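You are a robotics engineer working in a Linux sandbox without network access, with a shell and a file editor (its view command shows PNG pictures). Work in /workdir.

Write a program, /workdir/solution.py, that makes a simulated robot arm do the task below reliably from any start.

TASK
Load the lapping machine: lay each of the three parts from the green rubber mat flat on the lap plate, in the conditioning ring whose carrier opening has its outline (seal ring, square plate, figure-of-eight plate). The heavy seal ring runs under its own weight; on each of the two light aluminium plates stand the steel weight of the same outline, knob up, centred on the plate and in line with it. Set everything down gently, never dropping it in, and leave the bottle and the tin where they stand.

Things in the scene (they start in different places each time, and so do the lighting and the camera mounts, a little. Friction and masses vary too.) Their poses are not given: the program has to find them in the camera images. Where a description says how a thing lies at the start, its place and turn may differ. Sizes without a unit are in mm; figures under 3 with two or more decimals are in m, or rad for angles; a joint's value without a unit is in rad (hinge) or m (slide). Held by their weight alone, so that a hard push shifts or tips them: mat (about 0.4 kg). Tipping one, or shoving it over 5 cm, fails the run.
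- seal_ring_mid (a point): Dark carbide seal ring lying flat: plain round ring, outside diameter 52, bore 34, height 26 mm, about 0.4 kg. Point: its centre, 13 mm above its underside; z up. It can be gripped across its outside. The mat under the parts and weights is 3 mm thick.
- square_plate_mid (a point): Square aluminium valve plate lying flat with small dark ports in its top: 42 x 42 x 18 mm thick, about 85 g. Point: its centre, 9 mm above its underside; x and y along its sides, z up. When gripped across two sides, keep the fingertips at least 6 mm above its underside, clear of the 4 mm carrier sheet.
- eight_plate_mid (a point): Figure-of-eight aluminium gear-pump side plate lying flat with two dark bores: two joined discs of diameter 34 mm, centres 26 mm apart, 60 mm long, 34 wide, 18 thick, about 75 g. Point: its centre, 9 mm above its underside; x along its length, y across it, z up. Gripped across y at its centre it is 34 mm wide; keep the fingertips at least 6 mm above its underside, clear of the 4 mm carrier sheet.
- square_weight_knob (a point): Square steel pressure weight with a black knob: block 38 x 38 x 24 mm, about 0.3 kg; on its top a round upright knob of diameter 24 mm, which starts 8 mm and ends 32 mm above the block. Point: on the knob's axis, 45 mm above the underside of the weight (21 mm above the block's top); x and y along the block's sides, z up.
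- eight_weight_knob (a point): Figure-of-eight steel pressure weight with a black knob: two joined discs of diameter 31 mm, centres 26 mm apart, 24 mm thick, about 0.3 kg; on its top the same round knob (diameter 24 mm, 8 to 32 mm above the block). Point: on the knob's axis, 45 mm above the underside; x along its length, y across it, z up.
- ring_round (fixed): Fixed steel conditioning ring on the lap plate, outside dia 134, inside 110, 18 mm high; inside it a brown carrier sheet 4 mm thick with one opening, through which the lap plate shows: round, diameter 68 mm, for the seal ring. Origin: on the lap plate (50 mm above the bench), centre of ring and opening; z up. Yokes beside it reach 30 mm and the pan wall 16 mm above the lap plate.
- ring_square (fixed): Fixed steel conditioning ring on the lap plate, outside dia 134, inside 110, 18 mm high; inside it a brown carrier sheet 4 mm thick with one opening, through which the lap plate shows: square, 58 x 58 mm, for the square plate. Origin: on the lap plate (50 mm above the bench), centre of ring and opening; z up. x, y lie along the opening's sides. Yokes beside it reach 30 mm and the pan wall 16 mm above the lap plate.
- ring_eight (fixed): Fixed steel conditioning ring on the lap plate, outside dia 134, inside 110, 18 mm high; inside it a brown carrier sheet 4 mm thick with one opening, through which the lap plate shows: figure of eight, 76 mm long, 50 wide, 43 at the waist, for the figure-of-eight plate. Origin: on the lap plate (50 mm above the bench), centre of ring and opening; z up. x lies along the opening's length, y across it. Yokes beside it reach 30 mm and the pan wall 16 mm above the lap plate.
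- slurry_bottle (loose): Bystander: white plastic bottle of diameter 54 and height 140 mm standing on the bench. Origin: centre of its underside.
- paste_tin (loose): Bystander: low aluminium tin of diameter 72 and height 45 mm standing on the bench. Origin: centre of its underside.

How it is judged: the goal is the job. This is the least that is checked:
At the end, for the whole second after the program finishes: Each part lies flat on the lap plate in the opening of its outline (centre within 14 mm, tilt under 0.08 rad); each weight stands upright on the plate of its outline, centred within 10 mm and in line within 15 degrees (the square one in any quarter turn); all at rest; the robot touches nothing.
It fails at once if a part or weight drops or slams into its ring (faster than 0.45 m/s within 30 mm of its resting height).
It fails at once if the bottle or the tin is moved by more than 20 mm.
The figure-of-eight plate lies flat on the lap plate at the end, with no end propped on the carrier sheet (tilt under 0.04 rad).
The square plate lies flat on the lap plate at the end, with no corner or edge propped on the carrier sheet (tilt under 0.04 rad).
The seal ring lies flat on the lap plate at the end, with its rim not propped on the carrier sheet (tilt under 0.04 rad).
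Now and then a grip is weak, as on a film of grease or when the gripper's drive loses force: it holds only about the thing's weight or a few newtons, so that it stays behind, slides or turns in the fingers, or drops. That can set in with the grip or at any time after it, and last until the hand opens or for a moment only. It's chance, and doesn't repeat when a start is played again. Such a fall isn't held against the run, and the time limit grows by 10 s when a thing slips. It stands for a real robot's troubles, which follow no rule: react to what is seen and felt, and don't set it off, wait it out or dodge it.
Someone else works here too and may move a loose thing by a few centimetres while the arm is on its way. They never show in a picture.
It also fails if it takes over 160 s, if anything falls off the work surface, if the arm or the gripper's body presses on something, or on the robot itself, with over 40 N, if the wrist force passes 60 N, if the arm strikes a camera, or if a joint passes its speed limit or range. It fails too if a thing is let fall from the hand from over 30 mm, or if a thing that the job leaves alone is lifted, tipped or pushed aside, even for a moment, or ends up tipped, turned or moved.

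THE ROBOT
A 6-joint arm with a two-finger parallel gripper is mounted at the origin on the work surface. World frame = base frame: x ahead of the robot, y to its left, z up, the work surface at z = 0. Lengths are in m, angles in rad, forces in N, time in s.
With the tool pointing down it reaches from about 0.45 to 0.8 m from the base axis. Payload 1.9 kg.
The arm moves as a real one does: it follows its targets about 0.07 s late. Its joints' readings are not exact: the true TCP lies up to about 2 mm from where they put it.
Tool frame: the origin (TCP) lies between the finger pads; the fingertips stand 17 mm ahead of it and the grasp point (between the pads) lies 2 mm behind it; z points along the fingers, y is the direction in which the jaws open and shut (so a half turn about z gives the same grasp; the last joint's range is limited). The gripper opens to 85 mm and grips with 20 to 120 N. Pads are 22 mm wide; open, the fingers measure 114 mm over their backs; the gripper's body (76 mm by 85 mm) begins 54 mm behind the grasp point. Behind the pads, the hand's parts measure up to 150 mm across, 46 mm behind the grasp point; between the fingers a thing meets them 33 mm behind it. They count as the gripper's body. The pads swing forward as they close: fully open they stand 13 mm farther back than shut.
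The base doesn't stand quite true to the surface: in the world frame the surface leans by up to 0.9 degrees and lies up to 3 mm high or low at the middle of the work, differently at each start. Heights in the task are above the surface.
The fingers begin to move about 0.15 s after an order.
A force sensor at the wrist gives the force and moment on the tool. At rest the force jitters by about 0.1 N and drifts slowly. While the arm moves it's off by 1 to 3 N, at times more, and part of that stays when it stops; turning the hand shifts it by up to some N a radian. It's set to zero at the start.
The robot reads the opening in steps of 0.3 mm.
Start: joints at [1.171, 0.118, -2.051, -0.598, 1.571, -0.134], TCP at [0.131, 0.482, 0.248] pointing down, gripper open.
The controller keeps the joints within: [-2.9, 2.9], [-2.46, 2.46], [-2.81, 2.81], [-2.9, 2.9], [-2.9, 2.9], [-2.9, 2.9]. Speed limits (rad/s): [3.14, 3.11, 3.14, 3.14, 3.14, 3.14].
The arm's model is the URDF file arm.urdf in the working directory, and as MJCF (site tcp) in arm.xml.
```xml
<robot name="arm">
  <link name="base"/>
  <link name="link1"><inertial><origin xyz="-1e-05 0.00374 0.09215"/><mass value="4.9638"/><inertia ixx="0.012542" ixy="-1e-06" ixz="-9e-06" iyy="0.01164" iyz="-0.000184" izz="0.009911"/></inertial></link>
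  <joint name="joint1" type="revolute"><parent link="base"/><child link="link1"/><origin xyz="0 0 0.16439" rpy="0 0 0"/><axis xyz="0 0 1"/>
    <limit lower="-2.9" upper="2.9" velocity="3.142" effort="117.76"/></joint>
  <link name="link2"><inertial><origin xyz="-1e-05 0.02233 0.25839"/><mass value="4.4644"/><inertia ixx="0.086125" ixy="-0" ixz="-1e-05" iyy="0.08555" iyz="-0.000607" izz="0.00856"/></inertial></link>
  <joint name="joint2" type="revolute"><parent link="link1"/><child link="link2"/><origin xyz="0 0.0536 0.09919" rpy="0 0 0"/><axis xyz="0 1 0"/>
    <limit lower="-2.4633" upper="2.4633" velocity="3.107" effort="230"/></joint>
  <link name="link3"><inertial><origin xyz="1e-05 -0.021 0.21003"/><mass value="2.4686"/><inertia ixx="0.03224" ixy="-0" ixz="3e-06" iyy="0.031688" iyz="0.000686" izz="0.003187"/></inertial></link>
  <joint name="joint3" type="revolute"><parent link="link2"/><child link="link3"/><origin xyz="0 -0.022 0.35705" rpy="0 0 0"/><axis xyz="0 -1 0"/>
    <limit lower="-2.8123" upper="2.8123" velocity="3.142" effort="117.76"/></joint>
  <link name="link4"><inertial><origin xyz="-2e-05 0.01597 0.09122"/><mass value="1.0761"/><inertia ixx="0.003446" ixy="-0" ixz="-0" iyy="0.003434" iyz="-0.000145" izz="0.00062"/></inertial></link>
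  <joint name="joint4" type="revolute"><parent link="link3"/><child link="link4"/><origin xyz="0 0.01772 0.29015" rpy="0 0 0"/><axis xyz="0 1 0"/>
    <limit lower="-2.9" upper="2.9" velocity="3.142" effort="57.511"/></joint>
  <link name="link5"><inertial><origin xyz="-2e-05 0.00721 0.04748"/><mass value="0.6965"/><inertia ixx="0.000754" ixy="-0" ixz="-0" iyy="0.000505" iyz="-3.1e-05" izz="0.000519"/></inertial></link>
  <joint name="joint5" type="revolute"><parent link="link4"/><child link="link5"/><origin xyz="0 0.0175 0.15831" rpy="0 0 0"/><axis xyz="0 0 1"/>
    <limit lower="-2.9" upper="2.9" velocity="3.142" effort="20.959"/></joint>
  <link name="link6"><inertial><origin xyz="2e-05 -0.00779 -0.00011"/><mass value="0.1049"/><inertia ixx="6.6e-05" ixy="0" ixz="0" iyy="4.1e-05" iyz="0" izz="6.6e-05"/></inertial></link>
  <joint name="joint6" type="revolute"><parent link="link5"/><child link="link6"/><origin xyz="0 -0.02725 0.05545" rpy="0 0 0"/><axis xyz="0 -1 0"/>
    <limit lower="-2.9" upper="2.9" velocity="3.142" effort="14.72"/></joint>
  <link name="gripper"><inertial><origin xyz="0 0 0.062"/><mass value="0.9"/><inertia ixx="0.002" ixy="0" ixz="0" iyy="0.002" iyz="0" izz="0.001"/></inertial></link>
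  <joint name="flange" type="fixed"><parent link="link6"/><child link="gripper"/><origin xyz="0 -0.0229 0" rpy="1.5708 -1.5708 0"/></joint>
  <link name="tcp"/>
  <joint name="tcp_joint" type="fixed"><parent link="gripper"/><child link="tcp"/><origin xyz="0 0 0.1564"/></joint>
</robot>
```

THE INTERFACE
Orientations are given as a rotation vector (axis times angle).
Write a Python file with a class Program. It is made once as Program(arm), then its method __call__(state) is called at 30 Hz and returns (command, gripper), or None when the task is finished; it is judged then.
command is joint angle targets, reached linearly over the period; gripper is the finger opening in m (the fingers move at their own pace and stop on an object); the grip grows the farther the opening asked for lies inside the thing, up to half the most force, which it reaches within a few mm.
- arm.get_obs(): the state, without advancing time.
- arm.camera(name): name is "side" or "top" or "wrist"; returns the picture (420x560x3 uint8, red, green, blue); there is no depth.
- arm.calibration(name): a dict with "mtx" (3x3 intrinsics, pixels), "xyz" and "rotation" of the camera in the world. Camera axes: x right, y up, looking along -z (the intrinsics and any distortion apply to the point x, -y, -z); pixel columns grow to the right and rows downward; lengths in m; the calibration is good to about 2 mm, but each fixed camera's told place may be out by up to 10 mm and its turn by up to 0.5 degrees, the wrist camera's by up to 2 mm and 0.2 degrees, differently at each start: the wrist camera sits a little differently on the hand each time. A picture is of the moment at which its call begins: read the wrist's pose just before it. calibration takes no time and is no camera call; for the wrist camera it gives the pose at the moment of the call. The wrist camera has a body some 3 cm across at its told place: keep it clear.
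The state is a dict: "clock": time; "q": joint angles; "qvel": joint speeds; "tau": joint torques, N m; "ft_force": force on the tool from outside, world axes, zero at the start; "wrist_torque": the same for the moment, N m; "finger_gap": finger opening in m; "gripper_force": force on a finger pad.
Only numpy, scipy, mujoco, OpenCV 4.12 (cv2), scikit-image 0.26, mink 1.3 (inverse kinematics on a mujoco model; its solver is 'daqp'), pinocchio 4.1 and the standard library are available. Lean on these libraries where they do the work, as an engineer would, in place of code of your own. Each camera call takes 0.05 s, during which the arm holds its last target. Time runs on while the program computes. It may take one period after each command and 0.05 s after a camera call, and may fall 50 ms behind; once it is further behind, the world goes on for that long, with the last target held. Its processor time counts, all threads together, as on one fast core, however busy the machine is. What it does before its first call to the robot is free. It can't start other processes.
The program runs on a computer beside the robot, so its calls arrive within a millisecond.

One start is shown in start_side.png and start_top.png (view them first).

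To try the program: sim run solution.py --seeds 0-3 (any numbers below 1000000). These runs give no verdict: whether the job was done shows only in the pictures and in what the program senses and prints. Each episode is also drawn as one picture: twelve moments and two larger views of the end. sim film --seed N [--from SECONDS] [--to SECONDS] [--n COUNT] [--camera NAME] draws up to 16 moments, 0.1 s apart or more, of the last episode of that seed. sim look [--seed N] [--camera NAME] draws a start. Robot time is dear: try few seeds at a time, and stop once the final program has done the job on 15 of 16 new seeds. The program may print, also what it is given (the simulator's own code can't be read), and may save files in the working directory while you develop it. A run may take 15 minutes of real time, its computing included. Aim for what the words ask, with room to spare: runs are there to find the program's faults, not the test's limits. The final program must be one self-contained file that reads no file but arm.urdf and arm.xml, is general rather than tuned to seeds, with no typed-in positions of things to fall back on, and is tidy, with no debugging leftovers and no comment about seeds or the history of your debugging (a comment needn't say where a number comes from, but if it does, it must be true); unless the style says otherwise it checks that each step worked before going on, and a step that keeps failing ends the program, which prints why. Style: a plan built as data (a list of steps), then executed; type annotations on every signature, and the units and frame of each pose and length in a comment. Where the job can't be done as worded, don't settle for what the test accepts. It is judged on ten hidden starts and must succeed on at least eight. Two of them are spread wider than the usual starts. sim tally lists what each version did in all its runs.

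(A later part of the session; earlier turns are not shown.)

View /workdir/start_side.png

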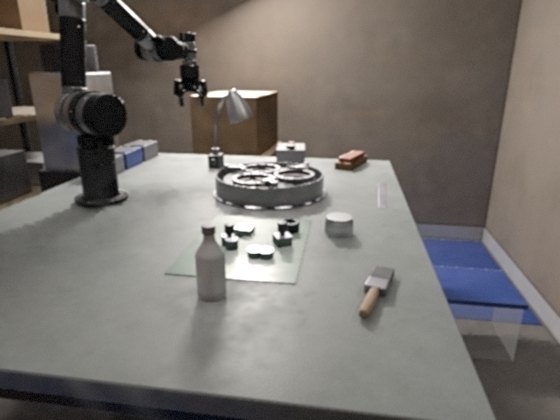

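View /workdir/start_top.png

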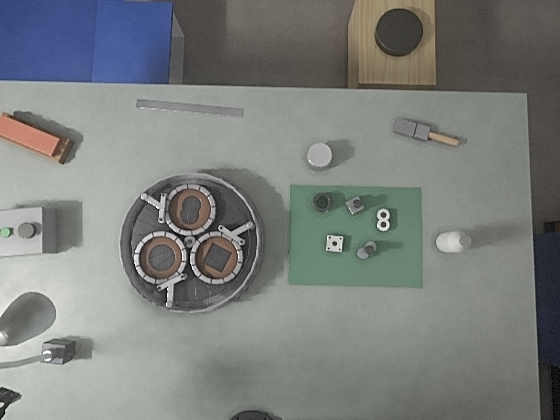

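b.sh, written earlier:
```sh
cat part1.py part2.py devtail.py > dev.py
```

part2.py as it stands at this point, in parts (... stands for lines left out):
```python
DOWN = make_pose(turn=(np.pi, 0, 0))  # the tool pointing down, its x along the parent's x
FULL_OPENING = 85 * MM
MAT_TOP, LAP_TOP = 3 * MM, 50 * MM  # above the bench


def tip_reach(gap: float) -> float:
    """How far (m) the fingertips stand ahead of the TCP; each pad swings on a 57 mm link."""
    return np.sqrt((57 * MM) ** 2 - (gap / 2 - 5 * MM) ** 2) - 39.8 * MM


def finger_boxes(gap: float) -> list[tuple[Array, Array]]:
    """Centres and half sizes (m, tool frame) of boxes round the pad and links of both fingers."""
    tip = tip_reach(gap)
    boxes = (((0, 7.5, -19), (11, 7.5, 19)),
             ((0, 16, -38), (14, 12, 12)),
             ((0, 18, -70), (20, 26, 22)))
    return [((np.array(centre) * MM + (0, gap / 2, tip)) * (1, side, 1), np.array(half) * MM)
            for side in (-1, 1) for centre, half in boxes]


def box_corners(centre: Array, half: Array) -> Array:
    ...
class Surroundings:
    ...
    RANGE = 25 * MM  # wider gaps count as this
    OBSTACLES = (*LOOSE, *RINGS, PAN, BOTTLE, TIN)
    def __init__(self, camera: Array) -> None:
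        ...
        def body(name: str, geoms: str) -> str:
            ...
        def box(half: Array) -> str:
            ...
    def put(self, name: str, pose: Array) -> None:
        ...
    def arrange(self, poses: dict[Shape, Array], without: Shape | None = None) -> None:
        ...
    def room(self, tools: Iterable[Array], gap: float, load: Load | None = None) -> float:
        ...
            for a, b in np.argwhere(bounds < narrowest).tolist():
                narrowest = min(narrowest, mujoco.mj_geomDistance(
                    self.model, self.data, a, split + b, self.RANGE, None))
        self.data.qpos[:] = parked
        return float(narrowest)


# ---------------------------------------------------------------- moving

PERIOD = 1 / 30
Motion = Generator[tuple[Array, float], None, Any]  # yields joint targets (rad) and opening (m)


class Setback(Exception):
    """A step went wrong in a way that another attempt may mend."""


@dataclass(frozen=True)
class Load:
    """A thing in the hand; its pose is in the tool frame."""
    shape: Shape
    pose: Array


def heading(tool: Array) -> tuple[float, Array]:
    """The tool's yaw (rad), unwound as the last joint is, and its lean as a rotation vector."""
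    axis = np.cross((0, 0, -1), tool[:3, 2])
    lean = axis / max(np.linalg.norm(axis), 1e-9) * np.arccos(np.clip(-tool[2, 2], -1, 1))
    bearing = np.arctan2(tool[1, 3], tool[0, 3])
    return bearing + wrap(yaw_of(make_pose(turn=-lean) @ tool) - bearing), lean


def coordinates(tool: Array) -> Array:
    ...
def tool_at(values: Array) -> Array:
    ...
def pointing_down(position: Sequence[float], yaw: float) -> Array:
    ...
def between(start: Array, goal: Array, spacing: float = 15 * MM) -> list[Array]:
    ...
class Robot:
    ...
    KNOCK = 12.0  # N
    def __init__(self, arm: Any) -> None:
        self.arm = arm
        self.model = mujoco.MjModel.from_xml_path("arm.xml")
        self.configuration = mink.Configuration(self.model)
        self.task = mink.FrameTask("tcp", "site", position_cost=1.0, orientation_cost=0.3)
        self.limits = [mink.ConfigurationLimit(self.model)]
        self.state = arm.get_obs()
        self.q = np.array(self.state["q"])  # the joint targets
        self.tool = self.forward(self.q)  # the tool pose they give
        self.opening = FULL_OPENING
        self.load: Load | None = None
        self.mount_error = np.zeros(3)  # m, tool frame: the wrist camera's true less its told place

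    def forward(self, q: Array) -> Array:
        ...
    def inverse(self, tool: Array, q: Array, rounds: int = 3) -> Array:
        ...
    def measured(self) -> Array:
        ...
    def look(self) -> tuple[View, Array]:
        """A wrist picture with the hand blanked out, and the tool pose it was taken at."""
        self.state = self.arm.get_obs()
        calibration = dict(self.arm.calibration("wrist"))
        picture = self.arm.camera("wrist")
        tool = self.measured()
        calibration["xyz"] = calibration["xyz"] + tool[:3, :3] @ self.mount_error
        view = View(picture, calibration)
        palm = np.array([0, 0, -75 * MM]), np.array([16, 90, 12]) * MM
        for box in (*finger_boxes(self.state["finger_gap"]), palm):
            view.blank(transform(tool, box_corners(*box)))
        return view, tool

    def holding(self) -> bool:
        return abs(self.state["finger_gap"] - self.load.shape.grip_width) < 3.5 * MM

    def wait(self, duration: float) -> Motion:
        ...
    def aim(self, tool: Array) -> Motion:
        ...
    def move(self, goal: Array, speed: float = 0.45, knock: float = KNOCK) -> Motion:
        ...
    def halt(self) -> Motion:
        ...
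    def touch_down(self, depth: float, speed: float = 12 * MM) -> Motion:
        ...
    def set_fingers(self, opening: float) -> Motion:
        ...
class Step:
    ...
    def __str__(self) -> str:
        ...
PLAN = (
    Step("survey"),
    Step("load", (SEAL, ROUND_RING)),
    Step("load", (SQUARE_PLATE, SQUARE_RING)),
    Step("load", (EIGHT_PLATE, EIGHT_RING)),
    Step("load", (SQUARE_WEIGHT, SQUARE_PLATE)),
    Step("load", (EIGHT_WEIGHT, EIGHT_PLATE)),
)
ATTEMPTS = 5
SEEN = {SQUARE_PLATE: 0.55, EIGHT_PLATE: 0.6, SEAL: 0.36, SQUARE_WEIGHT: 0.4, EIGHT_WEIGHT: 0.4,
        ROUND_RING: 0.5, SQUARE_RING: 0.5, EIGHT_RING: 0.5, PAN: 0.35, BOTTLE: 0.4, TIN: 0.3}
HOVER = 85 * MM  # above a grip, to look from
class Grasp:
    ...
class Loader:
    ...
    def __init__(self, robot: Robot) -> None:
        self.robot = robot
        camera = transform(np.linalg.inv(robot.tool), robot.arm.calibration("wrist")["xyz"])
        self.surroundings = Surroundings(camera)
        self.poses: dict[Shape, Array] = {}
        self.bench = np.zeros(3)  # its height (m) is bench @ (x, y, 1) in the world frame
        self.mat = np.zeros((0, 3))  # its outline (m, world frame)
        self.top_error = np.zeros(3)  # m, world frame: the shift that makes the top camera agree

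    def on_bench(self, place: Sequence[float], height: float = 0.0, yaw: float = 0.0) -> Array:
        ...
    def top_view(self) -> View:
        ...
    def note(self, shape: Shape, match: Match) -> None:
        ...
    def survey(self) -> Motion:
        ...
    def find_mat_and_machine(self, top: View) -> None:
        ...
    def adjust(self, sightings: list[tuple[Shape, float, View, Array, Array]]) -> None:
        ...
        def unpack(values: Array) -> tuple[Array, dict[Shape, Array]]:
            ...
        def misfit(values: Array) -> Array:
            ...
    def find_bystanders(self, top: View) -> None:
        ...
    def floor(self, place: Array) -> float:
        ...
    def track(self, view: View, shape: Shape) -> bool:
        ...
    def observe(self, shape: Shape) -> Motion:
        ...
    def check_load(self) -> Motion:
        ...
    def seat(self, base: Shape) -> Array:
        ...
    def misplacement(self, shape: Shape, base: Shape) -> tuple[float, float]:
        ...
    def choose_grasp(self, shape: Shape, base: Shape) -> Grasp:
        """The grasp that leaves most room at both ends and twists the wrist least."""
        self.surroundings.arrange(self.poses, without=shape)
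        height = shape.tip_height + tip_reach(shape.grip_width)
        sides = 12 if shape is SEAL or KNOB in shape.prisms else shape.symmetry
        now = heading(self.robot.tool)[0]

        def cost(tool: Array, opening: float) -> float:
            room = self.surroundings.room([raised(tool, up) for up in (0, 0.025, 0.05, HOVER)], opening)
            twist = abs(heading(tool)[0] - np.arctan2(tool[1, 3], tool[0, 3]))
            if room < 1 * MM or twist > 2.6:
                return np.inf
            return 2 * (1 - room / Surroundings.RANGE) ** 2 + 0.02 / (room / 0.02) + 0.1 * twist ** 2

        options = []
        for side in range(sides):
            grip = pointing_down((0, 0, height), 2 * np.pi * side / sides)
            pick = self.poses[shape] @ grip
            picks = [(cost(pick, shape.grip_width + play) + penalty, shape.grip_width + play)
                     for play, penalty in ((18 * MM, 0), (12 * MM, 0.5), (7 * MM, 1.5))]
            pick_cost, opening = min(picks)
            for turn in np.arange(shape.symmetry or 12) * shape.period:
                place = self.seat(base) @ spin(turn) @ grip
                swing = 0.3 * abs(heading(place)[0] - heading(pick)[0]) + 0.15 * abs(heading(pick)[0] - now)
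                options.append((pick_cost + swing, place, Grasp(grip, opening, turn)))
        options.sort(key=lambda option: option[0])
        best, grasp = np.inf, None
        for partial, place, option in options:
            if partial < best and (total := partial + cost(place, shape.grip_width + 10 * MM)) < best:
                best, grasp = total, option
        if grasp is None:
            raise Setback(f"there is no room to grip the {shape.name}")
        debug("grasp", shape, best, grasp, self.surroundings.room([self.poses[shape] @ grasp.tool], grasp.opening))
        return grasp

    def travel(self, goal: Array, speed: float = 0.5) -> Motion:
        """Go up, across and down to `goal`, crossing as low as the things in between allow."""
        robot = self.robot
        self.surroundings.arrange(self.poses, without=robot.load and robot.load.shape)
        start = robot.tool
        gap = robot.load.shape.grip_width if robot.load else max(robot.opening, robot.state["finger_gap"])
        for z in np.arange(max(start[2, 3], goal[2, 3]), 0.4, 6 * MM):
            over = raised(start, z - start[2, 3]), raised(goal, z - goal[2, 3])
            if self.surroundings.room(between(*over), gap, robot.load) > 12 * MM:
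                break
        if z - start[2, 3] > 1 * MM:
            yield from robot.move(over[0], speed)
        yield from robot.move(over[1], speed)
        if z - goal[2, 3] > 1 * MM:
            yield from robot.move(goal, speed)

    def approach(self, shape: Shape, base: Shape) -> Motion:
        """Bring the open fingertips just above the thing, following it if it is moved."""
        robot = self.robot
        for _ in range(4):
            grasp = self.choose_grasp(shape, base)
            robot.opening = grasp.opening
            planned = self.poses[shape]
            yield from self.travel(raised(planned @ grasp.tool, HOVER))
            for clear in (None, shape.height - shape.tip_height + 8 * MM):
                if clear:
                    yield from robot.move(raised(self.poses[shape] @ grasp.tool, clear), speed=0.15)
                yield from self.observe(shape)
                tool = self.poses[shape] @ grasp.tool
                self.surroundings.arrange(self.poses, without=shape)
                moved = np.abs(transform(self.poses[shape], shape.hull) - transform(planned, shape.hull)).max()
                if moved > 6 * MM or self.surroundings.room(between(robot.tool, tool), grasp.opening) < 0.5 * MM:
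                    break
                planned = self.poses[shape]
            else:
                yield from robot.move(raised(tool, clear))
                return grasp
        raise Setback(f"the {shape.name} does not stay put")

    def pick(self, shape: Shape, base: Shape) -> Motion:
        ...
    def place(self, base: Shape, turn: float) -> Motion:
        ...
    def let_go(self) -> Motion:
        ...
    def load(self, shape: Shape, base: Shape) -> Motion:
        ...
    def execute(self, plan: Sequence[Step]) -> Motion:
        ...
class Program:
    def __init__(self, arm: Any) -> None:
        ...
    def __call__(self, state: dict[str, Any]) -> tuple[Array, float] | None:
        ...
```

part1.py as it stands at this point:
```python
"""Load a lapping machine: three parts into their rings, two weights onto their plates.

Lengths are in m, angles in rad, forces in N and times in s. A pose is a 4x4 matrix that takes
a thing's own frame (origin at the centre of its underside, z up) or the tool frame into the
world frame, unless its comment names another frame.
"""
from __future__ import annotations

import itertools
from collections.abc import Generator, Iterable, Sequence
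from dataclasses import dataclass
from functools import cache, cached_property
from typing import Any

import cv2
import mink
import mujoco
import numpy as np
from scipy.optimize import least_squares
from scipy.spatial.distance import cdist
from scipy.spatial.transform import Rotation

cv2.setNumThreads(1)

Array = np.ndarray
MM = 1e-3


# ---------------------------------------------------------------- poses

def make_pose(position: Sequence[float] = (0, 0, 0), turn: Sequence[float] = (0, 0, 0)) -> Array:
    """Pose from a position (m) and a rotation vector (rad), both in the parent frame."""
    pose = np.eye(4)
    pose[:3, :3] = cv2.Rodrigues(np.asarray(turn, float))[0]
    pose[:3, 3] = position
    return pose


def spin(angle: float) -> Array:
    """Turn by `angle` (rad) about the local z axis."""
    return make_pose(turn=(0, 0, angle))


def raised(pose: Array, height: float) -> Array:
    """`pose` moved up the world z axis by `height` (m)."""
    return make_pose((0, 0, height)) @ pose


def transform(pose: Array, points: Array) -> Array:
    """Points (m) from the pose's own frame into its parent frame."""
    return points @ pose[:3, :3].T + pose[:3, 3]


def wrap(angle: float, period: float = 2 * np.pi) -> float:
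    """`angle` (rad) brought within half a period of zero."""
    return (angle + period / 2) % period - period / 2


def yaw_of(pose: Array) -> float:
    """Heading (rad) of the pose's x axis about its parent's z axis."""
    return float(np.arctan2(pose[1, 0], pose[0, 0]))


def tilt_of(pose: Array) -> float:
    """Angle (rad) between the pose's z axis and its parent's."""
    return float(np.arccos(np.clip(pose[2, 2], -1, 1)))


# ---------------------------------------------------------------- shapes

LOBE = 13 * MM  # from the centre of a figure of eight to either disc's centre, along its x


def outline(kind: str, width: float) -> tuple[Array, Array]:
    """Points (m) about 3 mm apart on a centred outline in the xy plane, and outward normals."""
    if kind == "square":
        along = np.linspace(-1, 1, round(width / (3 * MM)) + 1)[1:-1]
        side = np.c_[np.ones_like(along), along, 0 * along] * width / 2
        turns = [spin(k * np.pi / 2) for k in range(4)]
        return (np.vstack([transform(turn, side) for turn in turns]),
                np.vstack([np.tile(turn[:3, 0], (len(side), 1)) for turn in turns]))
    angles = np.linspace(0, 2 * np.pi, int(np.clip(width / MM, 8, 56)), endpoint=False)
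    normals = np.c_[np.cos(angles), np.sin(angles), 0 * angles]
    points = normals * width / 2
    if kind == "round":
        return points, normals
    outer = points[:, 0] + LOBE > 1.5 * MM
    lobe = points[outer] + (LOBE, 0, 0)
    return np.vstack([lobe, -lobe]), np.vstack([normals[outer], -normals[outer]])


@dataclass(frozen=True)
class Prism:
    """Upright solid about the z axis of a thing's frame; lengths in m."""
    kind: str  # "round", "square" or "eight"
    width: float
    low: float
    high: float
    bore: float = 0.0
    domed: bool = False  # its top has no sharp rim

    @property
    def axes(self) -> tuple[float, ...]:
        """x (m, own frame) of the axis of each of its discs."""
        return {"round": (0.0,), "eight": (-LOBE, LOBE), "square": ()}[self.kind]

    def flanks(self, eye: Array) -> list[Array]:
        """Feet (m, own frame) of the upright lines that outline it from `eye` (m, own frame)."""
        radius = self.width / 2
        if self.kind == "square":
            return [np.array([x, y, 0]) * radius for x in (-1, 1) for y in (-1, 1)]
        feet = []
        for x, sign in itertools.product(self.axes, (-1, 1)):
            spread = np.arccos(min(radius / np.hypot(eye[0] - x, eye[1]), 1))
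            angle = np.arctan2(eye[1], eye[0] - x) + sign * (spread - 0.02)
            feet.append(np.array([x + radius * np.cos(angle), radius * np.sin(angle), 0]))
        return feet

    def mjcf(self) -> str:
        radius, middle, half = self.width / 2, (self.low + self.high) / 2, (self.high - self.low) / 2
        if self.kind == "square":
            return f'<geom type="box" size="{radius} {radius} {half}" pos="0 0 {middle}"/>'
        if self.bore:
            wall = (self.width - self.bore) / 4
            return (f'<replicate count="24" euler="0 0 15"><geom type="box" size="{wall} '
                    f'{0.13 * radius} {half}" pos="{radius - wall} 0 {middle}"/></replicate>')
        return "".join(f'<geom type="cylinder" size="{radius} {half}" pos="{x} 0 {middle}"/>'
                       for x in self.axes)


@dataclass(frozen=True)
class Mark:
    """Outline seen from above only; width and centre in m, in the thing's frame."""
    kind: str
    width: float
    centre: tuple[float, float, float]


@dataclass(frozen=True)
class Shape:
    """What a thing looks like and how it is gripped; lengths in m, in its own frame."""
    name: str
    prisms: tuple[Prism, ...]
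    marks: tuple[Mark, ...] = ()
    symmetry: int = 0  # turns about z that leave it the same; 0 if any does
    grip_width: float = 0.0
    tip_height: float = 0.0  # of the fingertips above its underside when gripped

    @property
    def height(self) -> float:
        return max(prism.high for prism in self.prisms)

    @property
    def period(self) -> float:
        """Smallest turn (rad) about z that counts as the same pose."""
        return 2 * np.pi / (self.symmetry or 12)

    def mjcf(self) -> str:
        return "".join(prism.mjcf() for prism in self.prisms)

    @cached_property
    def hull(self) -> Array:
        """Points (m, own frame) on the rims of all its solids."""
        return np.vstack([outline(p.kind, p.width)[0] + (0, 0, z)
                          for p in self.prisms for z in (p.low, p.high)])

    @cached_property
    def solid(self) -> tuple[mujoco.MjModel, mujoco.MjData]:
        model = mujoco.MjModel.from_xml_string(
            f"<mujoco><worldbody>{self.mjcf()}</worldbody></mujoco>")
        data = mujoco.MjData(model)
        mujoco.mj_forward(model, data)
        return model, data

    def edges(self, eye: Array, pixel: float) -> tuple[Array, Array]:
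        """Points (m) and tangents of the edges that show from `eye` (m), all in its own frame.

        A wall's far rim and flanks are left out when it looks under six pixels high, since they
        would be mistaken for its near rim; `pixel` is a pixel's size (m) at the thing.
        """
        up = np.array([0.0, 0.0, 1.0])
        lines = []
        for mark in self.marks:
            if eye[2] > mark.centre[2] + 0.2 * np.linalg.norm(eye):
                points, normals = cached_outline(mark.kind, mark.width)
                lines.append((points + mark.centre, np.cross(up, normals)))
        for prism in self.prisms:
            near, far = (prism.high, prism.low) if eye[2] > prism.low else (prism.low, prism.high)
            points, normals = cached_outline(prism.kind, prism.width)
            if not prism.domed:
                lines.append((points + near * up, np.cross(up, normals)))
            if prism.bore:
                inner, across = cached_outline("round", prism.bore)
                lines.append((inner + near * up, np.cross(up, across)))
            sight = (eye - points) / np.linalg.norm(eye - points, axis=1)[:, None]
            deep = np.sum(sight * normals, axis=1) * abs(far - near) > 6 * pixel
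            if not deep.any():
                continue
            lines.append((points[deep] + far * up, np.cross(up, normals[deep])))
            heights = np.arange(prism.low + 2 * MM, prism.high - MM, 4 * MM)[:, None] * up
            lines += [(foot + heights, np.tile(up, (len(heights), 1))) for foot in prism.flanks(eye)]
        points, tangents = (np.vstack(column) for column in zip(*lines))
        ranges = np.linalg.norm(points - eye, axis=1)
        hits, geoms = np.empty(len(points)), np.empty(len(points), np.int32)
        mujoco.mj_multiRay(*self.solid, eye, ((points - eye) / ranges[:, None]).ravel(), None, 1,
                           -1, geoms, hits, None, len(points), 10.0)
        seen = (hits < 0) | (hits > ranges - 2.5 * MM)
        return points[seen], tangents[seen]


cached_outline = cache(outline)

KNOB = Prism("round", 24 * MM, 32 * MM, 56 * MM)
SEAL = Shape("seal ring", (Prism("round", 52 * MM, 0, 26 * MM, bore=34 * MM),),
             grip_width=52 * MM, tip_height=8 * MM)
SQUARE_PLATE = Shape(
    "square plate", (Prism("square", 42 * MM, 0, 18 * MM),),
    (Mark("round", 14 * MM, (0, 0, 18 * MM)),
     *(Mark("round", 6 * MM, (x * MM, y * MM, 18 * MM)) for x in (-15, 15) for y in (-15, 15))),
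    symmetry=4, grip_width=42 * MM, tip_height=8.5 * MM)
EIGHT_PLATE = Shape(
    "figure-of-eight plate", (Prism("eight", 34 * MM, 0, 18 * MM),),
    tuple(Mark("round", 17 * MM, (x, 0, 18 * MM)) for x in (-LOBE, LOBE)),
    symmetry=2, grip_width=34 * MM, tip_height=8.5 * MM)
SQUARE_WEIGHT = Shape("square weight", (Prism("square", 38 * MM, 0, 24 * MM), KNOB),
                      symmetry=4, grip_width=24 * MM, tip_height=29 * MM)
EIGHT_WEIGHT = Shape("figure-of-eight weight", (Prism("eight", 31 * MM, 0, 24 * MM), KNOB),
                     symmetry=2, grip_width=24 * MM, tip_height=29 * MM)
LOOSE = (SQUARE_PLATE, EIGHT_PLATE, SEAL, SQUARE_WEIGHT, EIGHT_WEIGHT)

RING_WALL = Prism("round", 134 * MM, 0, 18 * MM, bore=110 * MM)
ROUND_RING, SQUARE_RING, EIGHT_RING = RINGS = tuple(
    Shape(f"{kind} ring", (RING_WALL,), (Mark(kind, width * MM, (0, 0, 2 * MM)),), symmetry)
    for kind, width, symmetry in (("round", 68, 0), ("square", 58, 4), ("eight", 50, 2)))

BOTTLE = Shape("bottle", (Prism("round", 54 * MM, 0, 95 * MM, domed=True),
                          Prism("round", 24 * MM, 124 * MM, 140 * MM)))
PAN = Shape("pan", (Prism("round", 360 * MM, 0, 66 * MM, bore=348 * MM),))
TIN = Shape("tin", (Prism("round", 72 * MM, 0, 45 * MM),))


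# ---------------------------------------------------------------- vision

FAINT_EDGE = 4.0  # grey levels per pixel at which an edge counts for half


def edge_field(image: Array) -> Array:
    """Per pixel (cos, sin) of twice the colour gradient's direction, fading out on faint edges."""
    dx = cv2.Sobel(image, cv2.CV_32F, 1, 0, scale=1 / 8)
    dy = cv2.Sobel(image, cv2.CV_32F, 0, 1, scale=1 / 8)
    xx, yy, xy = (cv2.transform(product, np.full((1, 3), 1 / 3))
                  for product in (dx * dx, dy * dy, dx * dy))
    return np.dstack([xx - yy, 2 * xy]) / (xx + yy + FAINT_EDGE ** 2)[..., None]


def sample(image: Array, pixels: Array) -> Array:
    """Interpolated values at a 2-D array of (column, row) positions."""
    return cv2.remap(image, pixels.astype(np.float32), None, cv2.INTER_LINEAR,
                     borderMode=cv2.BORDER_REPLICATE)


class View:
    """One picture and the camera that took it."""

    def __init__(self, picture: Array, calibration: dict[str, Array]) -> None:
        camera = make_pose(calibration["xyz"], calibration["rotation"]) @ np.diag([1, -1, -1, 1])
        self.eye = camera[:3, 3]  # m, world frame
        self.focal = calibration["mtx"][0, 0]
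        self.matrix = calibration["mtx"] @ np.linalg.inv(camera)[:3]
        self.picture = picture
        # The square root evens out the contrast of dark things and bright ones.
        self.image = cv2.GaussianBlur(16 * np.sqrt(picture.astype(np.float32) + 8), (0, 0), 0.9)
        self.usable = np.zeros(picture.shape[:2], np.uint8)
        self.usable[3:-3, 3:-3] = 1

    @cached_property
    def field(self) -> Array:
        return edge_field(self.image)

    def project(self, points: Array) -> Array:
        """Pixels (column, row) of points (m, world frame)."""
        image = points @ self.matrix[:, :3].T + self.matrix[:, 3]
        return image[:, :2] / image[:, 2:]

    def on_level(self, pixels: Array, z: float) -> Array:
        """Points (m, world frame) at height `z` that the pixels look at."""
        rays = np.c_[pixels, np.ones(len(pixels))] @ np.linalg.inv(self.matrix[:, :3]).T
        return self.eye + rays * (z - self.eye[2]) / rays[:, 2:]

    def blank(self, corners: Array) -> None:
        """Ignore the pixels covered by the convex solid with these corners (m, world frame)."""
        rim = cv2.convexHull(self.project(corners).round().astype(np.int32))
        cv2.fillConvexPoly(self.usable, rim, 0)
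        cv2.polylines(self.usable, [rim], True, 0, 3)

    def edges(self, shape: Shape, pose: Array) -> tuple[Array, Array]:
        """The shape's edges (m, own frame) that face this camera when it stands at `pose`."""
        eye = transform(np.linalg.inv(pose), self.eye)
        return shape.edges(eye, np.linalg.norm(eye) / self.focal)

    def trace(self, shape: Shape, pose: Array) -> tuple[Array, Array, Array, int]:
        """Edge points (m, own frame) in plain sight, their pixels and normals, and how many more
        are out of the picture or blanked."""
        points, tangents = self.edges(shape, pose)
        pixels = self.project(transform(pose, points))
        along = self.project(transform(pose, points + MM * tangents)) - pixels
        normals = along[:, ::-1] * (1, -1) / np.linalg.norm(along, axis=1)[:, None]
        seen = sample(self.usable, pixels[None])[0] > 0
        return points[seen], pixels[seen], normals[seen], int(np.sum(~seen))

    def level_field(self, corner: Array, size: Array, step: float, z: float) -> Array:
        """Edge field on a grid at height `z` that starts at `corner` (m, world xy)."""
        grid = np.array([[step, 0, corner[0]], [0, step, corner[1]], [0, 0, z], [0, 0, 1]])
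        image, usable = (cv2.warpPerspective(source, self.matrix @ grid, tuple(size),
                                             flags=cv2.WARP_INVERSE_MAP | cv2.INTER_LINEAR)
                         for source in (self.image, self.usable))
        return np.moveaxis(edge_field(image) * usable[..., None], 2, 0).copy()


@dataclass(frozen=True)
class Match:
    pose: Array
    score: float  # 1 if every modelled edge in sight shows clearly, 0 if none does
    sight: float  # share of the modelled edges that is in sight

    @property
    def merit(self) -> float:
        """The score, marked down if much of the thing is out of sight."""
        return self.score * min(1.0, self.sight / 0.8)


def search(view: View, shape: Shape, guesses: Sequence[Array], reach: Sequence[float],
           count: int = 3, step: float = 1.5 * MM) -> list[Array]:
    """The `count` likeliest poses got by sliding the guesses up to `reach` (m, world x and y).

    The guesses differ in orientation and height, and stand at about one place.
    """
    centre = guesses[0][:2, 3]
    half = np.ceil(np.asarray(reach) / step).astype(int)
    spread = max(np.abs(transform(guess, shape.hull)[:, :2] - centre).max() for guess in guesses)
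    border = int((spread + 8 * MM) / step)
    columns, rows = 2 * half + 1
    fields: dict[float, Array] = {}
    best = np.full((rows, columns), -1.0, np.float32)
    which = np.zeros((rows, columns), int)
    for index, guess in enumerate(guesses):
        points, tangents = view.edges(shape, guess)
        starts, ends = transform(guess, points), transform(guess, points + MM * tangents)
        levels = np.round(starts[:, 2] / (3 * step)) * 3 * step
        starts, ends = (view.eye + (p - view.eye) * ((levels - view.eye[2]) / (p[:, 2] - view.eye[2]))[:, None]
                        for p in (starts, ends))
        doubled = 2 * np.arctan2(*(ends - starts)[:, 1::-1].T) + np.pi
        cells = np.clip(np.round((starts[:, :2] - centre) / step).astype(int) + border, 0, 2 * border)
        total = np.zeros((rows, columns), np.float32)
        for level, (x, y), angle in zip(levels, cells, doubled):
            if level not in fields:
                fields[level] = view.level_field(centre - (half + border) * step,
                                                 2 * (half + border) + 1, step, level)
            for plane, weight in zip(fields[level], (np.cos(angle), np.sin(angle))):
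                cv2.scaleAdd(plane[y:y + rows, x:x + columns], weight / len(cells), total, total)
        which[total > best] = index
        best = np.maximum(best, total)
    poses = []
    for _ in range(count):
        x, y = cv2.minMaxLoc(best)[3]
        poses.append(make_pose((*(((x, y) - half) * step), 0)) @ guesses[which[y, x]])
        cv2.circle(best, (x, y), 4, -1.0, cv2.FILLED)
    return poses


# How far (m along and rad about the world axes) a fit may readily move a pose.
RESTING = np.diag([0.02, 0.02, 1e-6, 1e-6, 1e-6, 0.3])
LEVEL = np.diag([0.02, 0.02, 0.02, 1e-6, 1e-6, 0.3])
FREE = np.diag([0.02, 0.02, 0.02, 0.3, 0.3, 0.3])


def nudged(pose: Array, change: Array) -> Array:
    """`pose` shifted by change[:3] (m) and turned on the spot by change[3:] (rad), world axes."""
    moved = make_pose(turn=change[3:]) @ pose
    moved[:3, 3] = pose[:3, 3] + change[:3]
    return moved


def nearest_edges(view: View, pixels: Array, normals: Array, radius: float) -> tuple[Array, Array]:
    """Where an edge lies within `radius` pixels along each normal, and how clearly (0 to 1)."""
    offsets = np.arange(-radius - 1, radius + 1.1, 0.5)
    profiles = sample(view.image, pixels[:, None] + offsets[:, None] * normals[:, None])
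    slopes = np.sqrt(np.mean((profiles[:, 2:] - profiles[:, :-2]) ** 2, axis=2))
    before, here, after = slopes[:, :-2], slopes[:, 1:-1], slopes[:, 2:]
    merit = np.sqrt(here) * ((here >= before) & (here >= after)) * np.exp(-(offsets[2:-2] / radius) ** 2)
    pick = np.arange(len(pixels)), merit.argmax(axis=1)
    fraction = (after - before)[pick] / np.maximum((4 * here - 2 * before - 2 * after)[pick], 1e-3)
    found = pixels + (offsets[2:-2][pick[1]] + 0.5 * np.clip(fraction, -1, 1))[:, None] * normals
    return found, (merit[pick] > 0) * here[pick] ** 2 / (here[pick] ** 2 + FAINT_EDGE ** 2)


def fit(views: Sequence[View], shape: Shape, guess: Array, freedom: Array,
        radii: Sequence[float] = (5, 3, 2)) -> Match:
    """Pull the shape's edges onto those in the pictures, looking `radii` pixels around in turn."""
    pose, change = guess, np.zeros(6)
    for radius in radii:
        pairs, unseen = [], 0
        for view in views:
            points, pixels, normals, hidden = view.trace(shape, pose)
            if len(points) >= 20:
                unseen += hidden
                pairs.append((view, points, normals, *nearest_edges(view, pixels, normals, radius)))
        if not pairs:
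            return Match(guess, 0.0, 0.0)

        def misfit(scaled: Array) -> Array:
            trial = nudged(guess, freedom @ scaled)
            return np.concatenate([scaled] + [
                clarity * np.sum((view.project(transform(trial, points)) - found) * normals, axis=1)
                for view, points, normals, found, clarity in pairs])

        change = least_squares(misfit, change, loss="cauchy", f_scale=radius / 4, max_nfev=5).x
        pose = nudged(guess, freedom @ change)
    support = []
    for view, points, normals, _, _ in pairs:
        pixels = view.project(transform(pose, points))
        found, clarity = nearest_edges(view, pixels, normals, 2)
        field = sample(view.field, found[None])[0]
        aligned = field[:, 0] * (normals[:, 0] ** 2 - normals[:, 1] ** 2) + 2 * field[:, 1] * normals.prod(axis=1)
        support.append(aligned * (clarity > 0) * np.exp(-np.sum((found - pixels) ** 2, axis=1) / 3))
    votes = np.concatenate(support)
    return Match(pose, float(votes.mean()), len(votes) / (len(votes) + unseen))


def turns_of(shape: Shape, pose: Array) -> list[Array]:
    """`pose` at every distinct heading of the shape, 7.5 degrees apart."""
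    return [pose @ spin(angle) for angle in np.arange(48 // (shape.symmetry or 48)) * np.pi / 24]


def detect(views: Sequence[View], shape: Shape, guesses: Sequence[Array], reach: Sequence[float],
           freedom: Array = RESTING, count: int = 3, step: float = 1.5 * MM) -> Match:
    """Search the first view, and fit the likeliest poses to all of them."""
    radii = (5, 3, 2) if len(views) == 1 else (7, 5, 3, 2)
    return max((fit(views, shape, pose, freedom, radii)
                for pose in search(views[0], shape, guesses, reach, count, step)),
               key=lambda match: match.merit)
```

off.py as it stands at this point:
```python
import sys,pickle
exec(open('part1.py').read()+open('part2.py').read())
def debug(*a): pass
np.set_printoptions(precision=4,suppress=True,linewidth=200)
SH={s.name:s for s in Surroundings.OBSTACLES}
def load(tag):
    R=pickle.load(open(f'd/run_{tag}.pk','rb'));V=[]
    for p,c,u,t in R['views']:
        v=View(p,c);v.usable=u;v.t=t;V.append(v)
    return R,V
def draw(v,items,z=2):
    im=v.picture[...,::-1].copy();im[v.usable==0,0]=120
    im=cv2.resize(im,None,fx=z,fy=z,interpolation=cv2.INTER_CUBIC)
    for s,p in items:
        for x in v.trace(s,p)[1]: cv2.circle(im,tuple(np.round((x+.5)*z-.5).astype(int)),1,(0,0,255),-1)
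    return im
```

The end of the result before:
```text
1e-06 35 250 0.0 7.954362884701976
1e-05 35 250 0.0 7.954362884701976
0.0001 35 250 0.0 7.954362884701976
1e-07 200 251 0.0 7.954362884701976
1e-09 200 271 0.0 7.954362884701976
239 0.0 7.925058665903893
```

```bash
cd /workdir; cat > t5.py <<'E'
import mujoco,numpy as np
from scipy.spatial.transform import Rotation as R
def mesh(n,h):
    import itertools
    return f'<mesh name="{n}" vertex="{" ".join(str(x) for x in (np.array(list(itertools.product((-1,1),repeat=3)))*h).ravel())}"/>'
A=(.011,.0075,.019);B=(.006,.0087,.009)
for ga,gb in(('type="box" size=".011 .0075 .019"','type="box" size=".006 .0087 .009"'),('type="mesh" mesh="a"','type="box" size=".006 .0087 .009"')):
    m=mujoco.MjModel.from_xml_string(f'<mujoco><asset>{mesh("a",A)}</asset><worldbody><body><freejoint/><geom {ga}/></body><geom {gb} pos=".061 0 .009"/></worldbody></mujoco>');d=mujoco.MjData(m)
    for dm in(.025,1.):
      r=[]
      for a in np.arange(-1,1,.002):
        d.qpos[:3]=.0385*np.cos(a),.0385*np.sin(a),.027;d.qpos[3:]=R.from_euler('z',a+np.pi/2).as_quat(scalar_first=True);mujoco.mj_kinematics(m,d);r.append(mujoco.mj_geomDistance(m,d,0,1,dm,None))
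      r=np.array(r);print(dm,(r<.006).sum(),r.min(),np.abs(np.diff(r)).max())
E
python3 t5.py
```

```text
0.025 37 0.0 0.023101889837982253
1.0 40 0.0 0.02844208139506304
0.025 37 0.0 0.024749624738234666
1.0 45 0.0 0.029603356279177283
```

```bash
cd /workdir; python3 - <<'E'
s=open('part2.py').read()
a=s.index("def finger_boxes");b=s.index("# ---------------------------------------------------------------- moving")
s=s[:a]+'''def finger_boxes(gap: float) -> Array:
    """Centre and half sizes (m, tool frame) of boxes round the pads and links of both fingers."""
    boxes = np.array([((0, 7.5, -19), (11, 7.5, 19)),
                      ((0, 16, -38), (14, 12, 12)),
                      ((0, 24, -70), (20, 20, 22))]) * MM
    boxes[:, 0] += (0, gap / 2, tip_reach(gap))
    return np.vstack([boxes, boxes * ((1, -1, 1), (1, 1, 1))])


# Likewise the gripper's body, its knuckles and the palm between the fingers.
BODY_BOXES = np.array([((0, 0, -131), (38, 43, 75)),
                       ((0, 0, -78), (20, 75, 30)),
                       ((0, 0, -47), (14, 20, 12))]) * MM
CORNERS = np.array(list(itertools.product((-1, 1), repeat=3)))


@dataclass(frozen=True)
class Load:
    """A thing in the hand; its pose is in the tool frame."""
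    shape: Shape
    pose: Array


def yoke_points() -> Array:
    """Points (m) on the hub and on a ring's yoke, in the pan's frame with x towards that ring."""
    bars = np.array([((46, 69), (128, 69)), ((88, 69), (119, 118))]) * MM
    spine = np.vstack([np.linspace(start, end, 20) for start, end in bars])
    rim = outline("round", 20 * MM)[0][::2]
    yoke = (np.c_[spine, np.full(len(spine), 30 * MM)][:, None] + rim).reshape(-1, 3)
    return np.vstack([yoke, outline("round", 30 * MM)[0] + (0, 0, 24 * MM)]) + (0, 0, LAP_TOP)


class Surroundings:
    """The things' surfaces as a cloud of points, to measure the room left round the hand."""
    RANGE = 25 * MM  # wider gaps count as this

    def __init__(self, poses: dict[Shape, Array], without: Shape | None, camera: Array) -> None:
        """All things but `without`; `camera` is the wrist camera's place (m, tool frame)."""
        clouds = [transform(pose, shape.surface) for shape, pose in poses.items() if shape is not without]
        for ring in RINGS:
            outward = poses[ring][:2, 3] - poses[PAN][:2, 3]
            clouds.append(transform(poses[PAN] @ spin(np.arctan2(outward[1], outward[0])), yoke_points()))
        self.points = np.vstack(clouds)
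        self.tree = KDTree(self.points)
        self.camera_box = np.array([[camera - (15 * MM, 0, 0), np.array([35, 20, 20]) * MM]])

    def room(self, tools: Iterable[Array], gap: float, load: Load | None = None) -> float:
        """Narrowest gap (m) between the things and the hand with its load, over the tool poses."""
        boxes = [*finger_boxes(gap), *BODY_BOXES, *self.camera_box]
        if load:
            held = transform(load.pose, load.shape.hull)
            boxes.append(((held.max(axis=0) + held.min(axis=0)) / 2, np.ptp(held, axis=0) / 2))
        narrowest = self.RANGE
        for tool in tools:
            near = self.tree.query_ball_point(transform(tool, np.array([0, 0, -0.05])), 0.16)
            points = transform(np.linalg.inv(tool), self.points[near]).T.copy()
            for centre, half in boxes:
                beyond = np.maximum(np.abs(points - centre[:, None]) - half[:, None], 0)
                narrowest = min(narrowest, np.sqrt(np.sum(beyond ** 2, axis=0).min(initial=1.0)))
            if narrowest == 0:
                break
        return float(narrowest)


'''+s[b:]
a=s.index('@dataclass(frozen=True)\nclass Load',s.index("class Setback"));b=s.index("def heading")
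s=s[:a]+s[b:]
s=s.replace('''        for box in (*finger_boxes(self.state["finger_gap"]), palm):
            view.blank(transform(tool, box_corners(*box)))''','''        for centre, half in (*finger_boxes(self.state["finger_gap"]), palm):
            view.blank(transform(tool, centre + half * CORNERS))''')
s=s.replace('''        camera = transform(np.linalg.inv(robot.tool), robot.arm.calibration("wrist")["xyz"])
        self.surroundings = Surroundings(camera)
''','')
s=s.replace('''        self.mount_error =''','''        self.camera = transform(np.linalg.inv(self.tool), arm.calibration("wrist")["xyz"])  # m, tool frame
        self.mount_error =''')
s=s.replace("self.surroundings.arrange(self.poses, without=shape)","around = Surroundings(self.poses, shape, self.robot.camera)")
s=s.replace("self.surroundings.arrange(self.poses, without=robot.load and robot.load.shape)","around = Surroundings(self.poses, robot.load and robot.load.shape, robot.camera)")
s=s.replace("self.surroundings.room","around.room").replace("robot.load) > 12 * MM","robot.load) > 20 * MM")
s=s.replace("self.load.shape.grip_width) < 3.5 * MM","self.load.shape.grip_width + 1 * MM) < 3.5 * MM")
open('part2.py','w').write(s)
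s=open('part1.py').read()
s=s.replace("from scipy.spatial.distance import cdist","from scipy.spatial import KDTree")
a=s.index("    def mjcf(self) -> str:\n        return");b=s.index("    @cached_property\n    def hull")
s=s[:a]+s[b:]
s=s.replace('''            f"<mujoco><worldbody>{self.mjcf()}</worldbody></mujoco>")''','''            f"<mujoco><worldbody>{''.join(p.mjcf() for p in self.prisms)}</worldbody></mujoco>")''')
s=s.replace('''    @cached_property
    def solid''','''    @cached_property
    def surface(self) -> Array:
        """Points (m, own frame) on its walls and end faces."""
        rims = []
        for p in self.prisms:
            top = self.height - 0.02 if p.domed else p.high
            rims += [(p.kind, p.width, z) for z in np.arange(p.low, top, 0.012)]
            widths = (p.bore, p.width) if p.bore else np.arange(p.width, 0.008, -0.016)
            rims += [(p.kind, width, top) for width in widths]
        return np.vstack([outline(kind, width, 400)[0] + (0, 0, z) for kind, width, z in rims])

    @cached_property
    def solid''')
s=s.replace("def outline(kind: str, width: float)","@cache\ndef outline(kind: str, width: float, most: int = 56)").replace("8, 56)","8, most)").replace("cached_outline = cache(outline)\n\n","").replace("cached_outline","outline")
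s=s.replace('''Points (m) about 3 mm apart on a centred outline in the xy plane, and outward normals.''','''Points (m) on a centred outline in the xy plane, and its outward normals.

    They lie about 3 mm apart, but no more than `most` to a circle.
    ''')
s=s.replace('''    pose, change = guess, np.zeros(6)
''','''    if not shape.symmetry:  # its turn about its own axis cannot be seen
        freedom = freedom.copy()
        freedom[3:] -= np.outer(guess[:3, 2], guess[:3, 2] @ freedom[3:])
    pose, change = guess, np.zeros(6)
''')
open('part1.py','w').write(s)
E
sed -i 's/Surroundings.OBSTACLES/(*LOOSE,*RINGS,PAN,BOTTLE,TIN)/' off.py
sh b.sh; time sim run dev.py --seeds 1-8 > o1.txt; grep -v -E "track|grasp|closed|peaks|printed|drawn" o1.txt | grep -v "held.*plate"; grep peaks o1.txt
```

```text
seed 1: ran (80.02 s, 2.42 s of it while the program computed)
    tag 471514
       17.9 held v9 seal ring s=0.48 vis=0.77 [-1.6 -0.   1.8] [ 0.  -2.1 -0. ]
       21.2 held v10 seal ring s=0.48 vis=0.77 [-1.8 -0.2  2. ] [ 0.  -2.2 -0. ]
       22.7 touch True dz -0.7 [-1.8 -0.5  2.4]
    seal ring: 2.0 mm and 0.0 degrees off its seat
       32.7 touch True dz -1.1 [-1.9  0.1  7.8]
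    square plate: 1.8 mm and 0.0 degrees off its seat
       44.5 touch True dz -0.3 [-1.7 -0.3  8.5]
    figure-of-eight plate: 1.2 mm and 0.1 degrees off its seat
       51.7 held v24 square weight s=0.48 vis=0.57 [-1.1  0.2  3. ] [ 0.   0.5 -0.2]
       54.6 held v25 square weight s=0.64 vis=0.58 [-0.6 -0.4 -1. ] [-0.  -2.6 -0.3]
       56.0 touch True dz -1.0 [-1.2 -0.3  3.1]
    square weight: 1.0 mm and 0.2 degrees off its seat
    61.0 s: load figure-of-eight weight -> figure-of-eight plate, attempt 1: the figure-of-eight weight is not where it was
    63.6 s: load figure-of-eight weight -> figure-of-eight plate, attempt 2: the figure-of-eight weight is not where it was
    66.1 s: load figure-of-eight weight -> figure-of-eight plate, attempt 3: the figure-of-eight weight is not where it was
    68.5 s: load figure-of-eight weight -> figure-of-eight plate, attempt 4: the figure-of-eight weight is not where it was
       72.5 held v37 figure-of-eight weight s=0.37 vis=0.55 [-1.7 -0.1  5.9] [-0.   1.5  1.5]
       75.8 held v38 figure-of-eight weight s=0.60 vis=0.58 [-0.6 -0.8  3.6] [0.  1.1 5. ]
       77.1 touch True dz 1.4 [-1.3 -0.3  2.8]
    figure-of-eight weight: 0.3 mm and 2.6 degrees off its seat
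    78.4 s: the machine is loaded.
    bench [-0.6  0.7  0.4] mount [0.5 0.7 0. ] top [  7.  -16.5   0. ]
seed 2: ran (50.28 s, 1.36 s of it while the program computed)
    tag 468132
       17.7 held v9 seal ring s=0.55 vis=0.79 [-3.  -1.   5.3] [-0.  -0.2 -0. ]
       20.8 held v10 seal ring s=0.48 vis=0.77 [-1.3 -1.   2.4] [-0.   0.1  0. ]
       21.9 touch True dz 2.7 [-1.6 -1.   4.4]
    seal ring: 1.3 mm and 0.0 degrees off its seat
       32.9 touch True dz 1.6 [-2.6 -0.4  7.9]
    square plate: 1.9 mm and 0.5 degrees off its seat
    38.7 s: load figure-of-eight plate -> eight ring, attempt 1: the figure-of-eight plate is not where it was
    41.3 s: load figure-of-eight plate -> eight ring, attempt 2: the figure-of-eight plate is not where it was
    43.8 s: load figure-of-eight plate -> eight ring, attempt 3: the figure-of-eight plate is not where it was
    46.4 s: load figure-of-eight plate -> eight ring, attempt 4: the figure-of-eight plate is not where it was
    49.0 s: load figure-of-eight plate -> eight ring, attempt 5: the figure-of-eight plate is not where it was
    Stopped: 'load figure-of-eight plate -> eight ring' failed 5 times.
    bench [ 1.2  5.3 -0.4] mount [ 1.2 -1.9  0. ] top [-9.  -1.3  0. ]
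seed 3: ran (71.91 s, 1.77 s of it while the program computed)
    tag 465738
       18.9 held v9 seal ring s=0.47 vis=0.79 [-1.3 -0.4  3.8] [-0.  -1.3 -0. ]
       21.7 held v10 seal ring s=0.50 vis=0.77 [-0.4 -0.2  2.1] [-0.   0.4  0. ]
       23.0 touch True dz 0.3 [-0.8 -0.6  3.3]
    seal ring: 1.3 mm and 0.0 degrees off its seat
       33.3 touch True dz 6.5 [-1.8 -0.6 10.2]
    square plate: 2.2 mm and 0.3 degrees off its seat
       45.4 touch True dz 0.8 [-0.6 -0.2  4.9]
    figure-of-eight plate: 1.1 mm and 0.2 degrees off its seat
       52.6 held v24 square weight s=0.49 vis=0.57 [-2.2 -0.6  5.7] [-0.   2.4  0.3]
       56.7 held v25 square weight s=0.59 vis=0.55 [-2.9 -0.3  6.6] [-0.   2.5 -0.3]
       58.0 touch True dz 0.3 [-0.6 -0.3  2.7]
    square weight: 1.1 mm and 1.0 degrees off its seat
       65.0 held v29 figure-of-eight weight s=0.45 vis=0.58 [-1.7 -0.1  7. ] [0.  2.9 0.8]
       67.8 held v30 figure-of-eight weight s=0.57 vis=0.57 [-1.1 -0.6  4.2] [ 0.   0.6 -0.6]
       69.1 touch True dz 1.4 [-0.3 -0.5  2.1]
    figure-of-eight weight: 1.3 mm and 1.3 degrees off its seat
    70.4 s: the machine is loaded.
    bench [ 0.7  4.3 -2.5] mount [-0.4 -0.7  0. ] top [-0.2  6.7  0. ]
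seed 4: ran (76.79 s, 2.33 s of it while the program computed)
    tag 469034
       18.0 held v9 seal ring s=0.56 vis=0.79 [-2.3 -0.2  3. ] [-0.  -1.7 -0. ]
       21.1 held v10 seal ring s=0.48 vis=0.78 [-2.1 -0.1  2.5] [ 0. -2. -0.]
       22.7 touch True dz -2.0 [-1.1 -0.5  1.1]
    seal ring: 2.2 mm and 0.0 degrees off its seat
       33.3 touch True dz -0.9 [-1.2  0.4  7.4]
    square plate: 1.6 mm and 0.1 degrees off its seat
    40.0 s: load figure-of-eight plate -> eight ring, attempt 1: the hand ran into something
       49.5 touch True dz -3.6 [-3.4 -0.1  7.8]
    figure-of-eight plate: 2.7 mm and 0.0 degrees off its seat
       57.2 held v26 square weight s=0.52 vis=0.54 [-2.  -0.2  6.6] [-0.   1.8  0.5]
       60.8 held v27 square weight s=0.56 vis=0.54 [-2.2 -0.1  5.9] [0.  1.  0.7]
       62.3 touch True dz -1.8 [-0.8  0.   2.7]
    square weight: 2.5 mm and 0.6 degrees off its seat
       68.8 held v31 figure-of-eight weight s=0.48 vis=0.55 [-0.9  0.1  5.8] [0.  2.  1.4]
       72.5 held v32 figure-of-eight weight s=0.58 vis=0.56 [-0.9  1.1  2.8] [-0.   0.7 -3.7]
       74.0 touch True dz -1.8 [-0.6  0.5  2.7]
    figure-of-eight weight: 0.7 mm and 1.4 degrees off its seat
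    75.3 s: the machine is loaded.
    bench [-0.5  1.1  2.5] mount [-0.4 -0.7  0. ] top [ 7.6 -4.1  0. ]
seed 5: ran (69.31 s, 2.27 s of it while the program computed)
    tag 468786
       18.1 held v9 seal ring s=0.53 vis=0.78 [-1.6 -0.5  4.5] [ 0.  -0.3 -0. ]
       21.9 held v10 seal ring s=0.54 vis=0.78 [-1.7  0.1  4.9] [ 0.  -0.7 -0. ]
       23.1 touch True dz 2.0 [-0.5 -0.5  3.3]
    seal ring: 1.3 mm and 0.0 degrees off its seat
       33.7 touch True dz -0.0 [-0.8 -0.4  5.4]
    square plate: 1.1 mm and 0.0 degrees off its seat
       43.4 touch True dz 0.1 [-0.9 -0.4  7.2]
    figure-of-eight plate: 1.2 mm and 1.0 degrees off its seat
       50.4 held v24 square weight s=0.61 vis=0.58 [-2.5 -1.   8.3] [0.  1.5 0.5]
       54.1 held v25 square weight s=0.67 vis=0.57 [ 0.6 -1.3 -0.8] [ 0.   0.6 -0.1]
       55.4 touch True dz 1.1 [-0.  -0.6  1.4]
    square weight: 1.6 mm and 1.4 degrees off its seat
       62.4 held v29 figure-of-eight weight s=0.52 vis=0.57 [-2.7 -0.9  9.1] [ 0.   1.7 -0.1]
       65.2 held v30 figure-of-eight weight s=0.47 vis=0.56 [-2.2 -1.2  8.4] [0.  2.2 1.2]
       66.5 touch True dz 1.0 [-0.5 -0.6  2.4]
    figure-of-eight weight: 2.6 mm and 1.1 degrees off its seat
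    67.8 s: the machine is loaded.
    bench [ 0.9 10.7 -0.3] mount [-1.6 -1.7  0. ] top [ 4.5 -1.3  0. ]
seed 6: ran (70.28 s, 1.65 s of it while the program computed)
    tag 506802
       17.7 held v9 seal ring s=0.52 vis=0.75 [-1.1 -0.4  2. ] [-0.  -0.5 -0. ]
       21.3 held v10 seal ring s=0.50 vis=0.75 [-0.3  0.1 -0.1] [ 0.  -1.7 -0. ]
       22.8 touch True dz -0.9 [-1.1 -0.4  2. ]
    seal ring: 1.3 mm and 0.0 degrees off its seat
       35.0 touch True dz -2.7 [-0.1 -0.   2.9]
    square plate: 2.4 mm and 0.2 degrees off its seat
       45.2 touch True dz -2.0 [-0.5 -0.4  5.3]
    figure-of-eight plate: 1.5 mm and 0.4 degrees off its seat
       52.4 held v24 square weight s=0.43 vis=0.58 [-0.9 -0.2  1.3] [ 0.  -1.  -1.2]
       55.6 held v25 square weight s=0.65 vis=0.56 [ 1.  -0.6 -4.5] [-0.  -0.7 -0.8]
       57.1 touch True dz -1.5 [-0.8 -0.3  3.7]
    square weight: 1.3 mm and 0.6 degrees off its seat
       63.3 held v29 figure-of-eight weight s=0.41 vis=0.59 [-0.8  0.8  3.1] [-0.   1.1 -1.4]
       66.0 held v30 figure-of-eight weight s=0.63 vis=0.56 [-0.8  0.3  2.6] [-0.   1.2 -1.9]
       67.6 touch True dz -2.2 [-0.7  0.1  1.4]
    figure-of-eight weight: 1.5 mm and 0.2 degrees off its seat
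    68.9 s: the machine is loaded.
    bench [-0.3  4.2  3.7] mount [-0.2 -1.2  0. ] top [4.1 3.6 0. ]
seed 7: ran (76.39 s, 2.09 s of it while the program computed)
    tag 443787
       18.5 held v9 seal ring s=0.52 vis=0.78 [-1.5 -0.1  3.7] [ 0.  -0.6 -0. ]
       21.8 held v10 seal ring s=0.45 vis=0.77 [-1.1 -0.1  2.4] [-0.  -1.1 -0. ]
       23.2 touch True dz -0.5 [-0.9 -0.5  2.3]
    seal ring: 2.1 mm and 0.0 degrees off its seat
       36.5 touch True dz -1.5 [-1.3 -1.3  5.4]
    square plate: 1.5 mm and 0.3 degrees off its seat
       49.6 touch True dz -0.2 [-1.3 -0.7  5.2]
    figure-of-eight plate: 1.2 mm and 0.1 degrees off its seat
       56.7 held v24 square weight s=0.54 vis=0.57 [-2.1 -0.3  6.7] [-0.   1.2  0.1]
       60.6 held v25 square weight s=0.55 vis=0.57 [-1.2 -0.1  3.3] [-0.   0.3 -1. ]
       62.0 touch True dz -0.1 [-0.5 -0.5  0.4]
    square weight: 1.2 mm and 0.4 degrees off its seat
       69.3 held v29 figure-of-eight weight s=0.41 vis=0.56 [-2.3  0.6  7.9] [ 0.   1.9 -1.4]
       72.3 held v30 figure-of-eight weight s=0.56 vis=0.53 [-1.9  0.2  7.8] [-0.   2.   1.5]
       73.7 touch True dz 0.8 [-0.6 -0.4  0.9]
    figure-of-eight weight: 1.7 mm and 0.4 degrees off its seat
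    75.0 s: the machine is loaded.
    bench [ 1.5 13.7  2.9] mount [ 0.2 -0.4  0. ] top [0.4 1.3 0. ]
seed 8: ran (69.28 s, 2.08 s of it while the program computed)
    tag 496698
       17.9 held v9 seal ring s=0.58 vis=0.78 [-2.5 -1.2  4.4] [-0. -2. -0.]
       21.4 held v10 seal ring s=0.38 vis=0.77 [-0.9 -0.6  3.9] [0. 1. 0.]
       22.6 touch True dz 2.3 [-1.2  0.5  4.4]
    seal ring: 1.9 mm and 0.0 degrees off its seat
       33.9 touch True dz -1.8 [-1.3  0.9  8.9]
    square plate: 2.1 mm and 0.4 degrees off its seat
       44.5 touch True dz -1.3 [-1.4  0.9  6.1]
    figure-of-eight plate: 1.7 mm and 0.0 degrees off its seat
       51.0 held v24 square weight s=0.54 vis=0.57 [-2.  -0.6  5.8] [ 0.   0.4 -0.7]
       53.1 held v25 square weight s=0.65 vis=0.57 [ 0.6 -1.3 -1.7] [ 0.  -0.1 -1.1]
       54.5 touch True dz -0.8 [-1.5  1.   4.5]
    square weight: 2.3 mm and 1.2 degrees off its seat
       61.5 held v29 figure-of-eight weight s=0.54 vis=0.57 [-1.4 -2.1  4.8] [-0.   0.8  1.1]
       65.0 held v30 figure-of-eight weight s=0.45 vis=0.54 [-0.7 -1.4  2.2] [-0.   1.9  0.4]
       66.5 touch True dz -1.7 [0.  1.1 2.8]
    figure-of-eight weight: 1.9 mm and 1.0 degrees off its seat
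    67.9 s: the machine is loaded.
    bench [-0.4  2.4  1.7] mount [ 0.3 -0.9  0. ] top [1.6 4.7 0. ]
8 run
  peaks (forces smoothed over 0.04 s; joint_speed as a share of its limit): {'wrist_N': 7.8, 'joint_speed': 0.63}
  peaks (forces smoothed over 0.04 s; joint_speed as a share of its limit): {'wrist_N': 11.03, 'joint_speed': 0.77}
  peaks (forces smoothed over 0.04 s; joint_speed as a share of its limit): {'wrist_N': 9.22, 'joint_speed': 0.74}
  peaks (forces smoothed over 0.04 s; joint_speed as a share of its limit): {'wrist_N': 9.71, 'joint_speed': 0.62}
  peaks (forces smoothed over 0.04 s; joint_speed as a share of its limit): {'wrist_N': 8.83, 'joint_speed': 0.62}
  peaks (forces smoothed over 0.04 s; joint_speed as a share of its limit): {'wrist_N': 7.45, 'joint_speed': 0.67}
  peaks (forces smoothed over 0.04 s; joint_speed as a share of its limit): {'wrist_N': 10.02, 'joint_speed': 0.65}
  peaks (forces smoothed over 0.04 s; joint_speed as a share of its limit): {'wrist_N': 9.19, 'joint_speed': 0.64}

real	5m46.617s
user	0m0.081s
sys	0m0.016s
```

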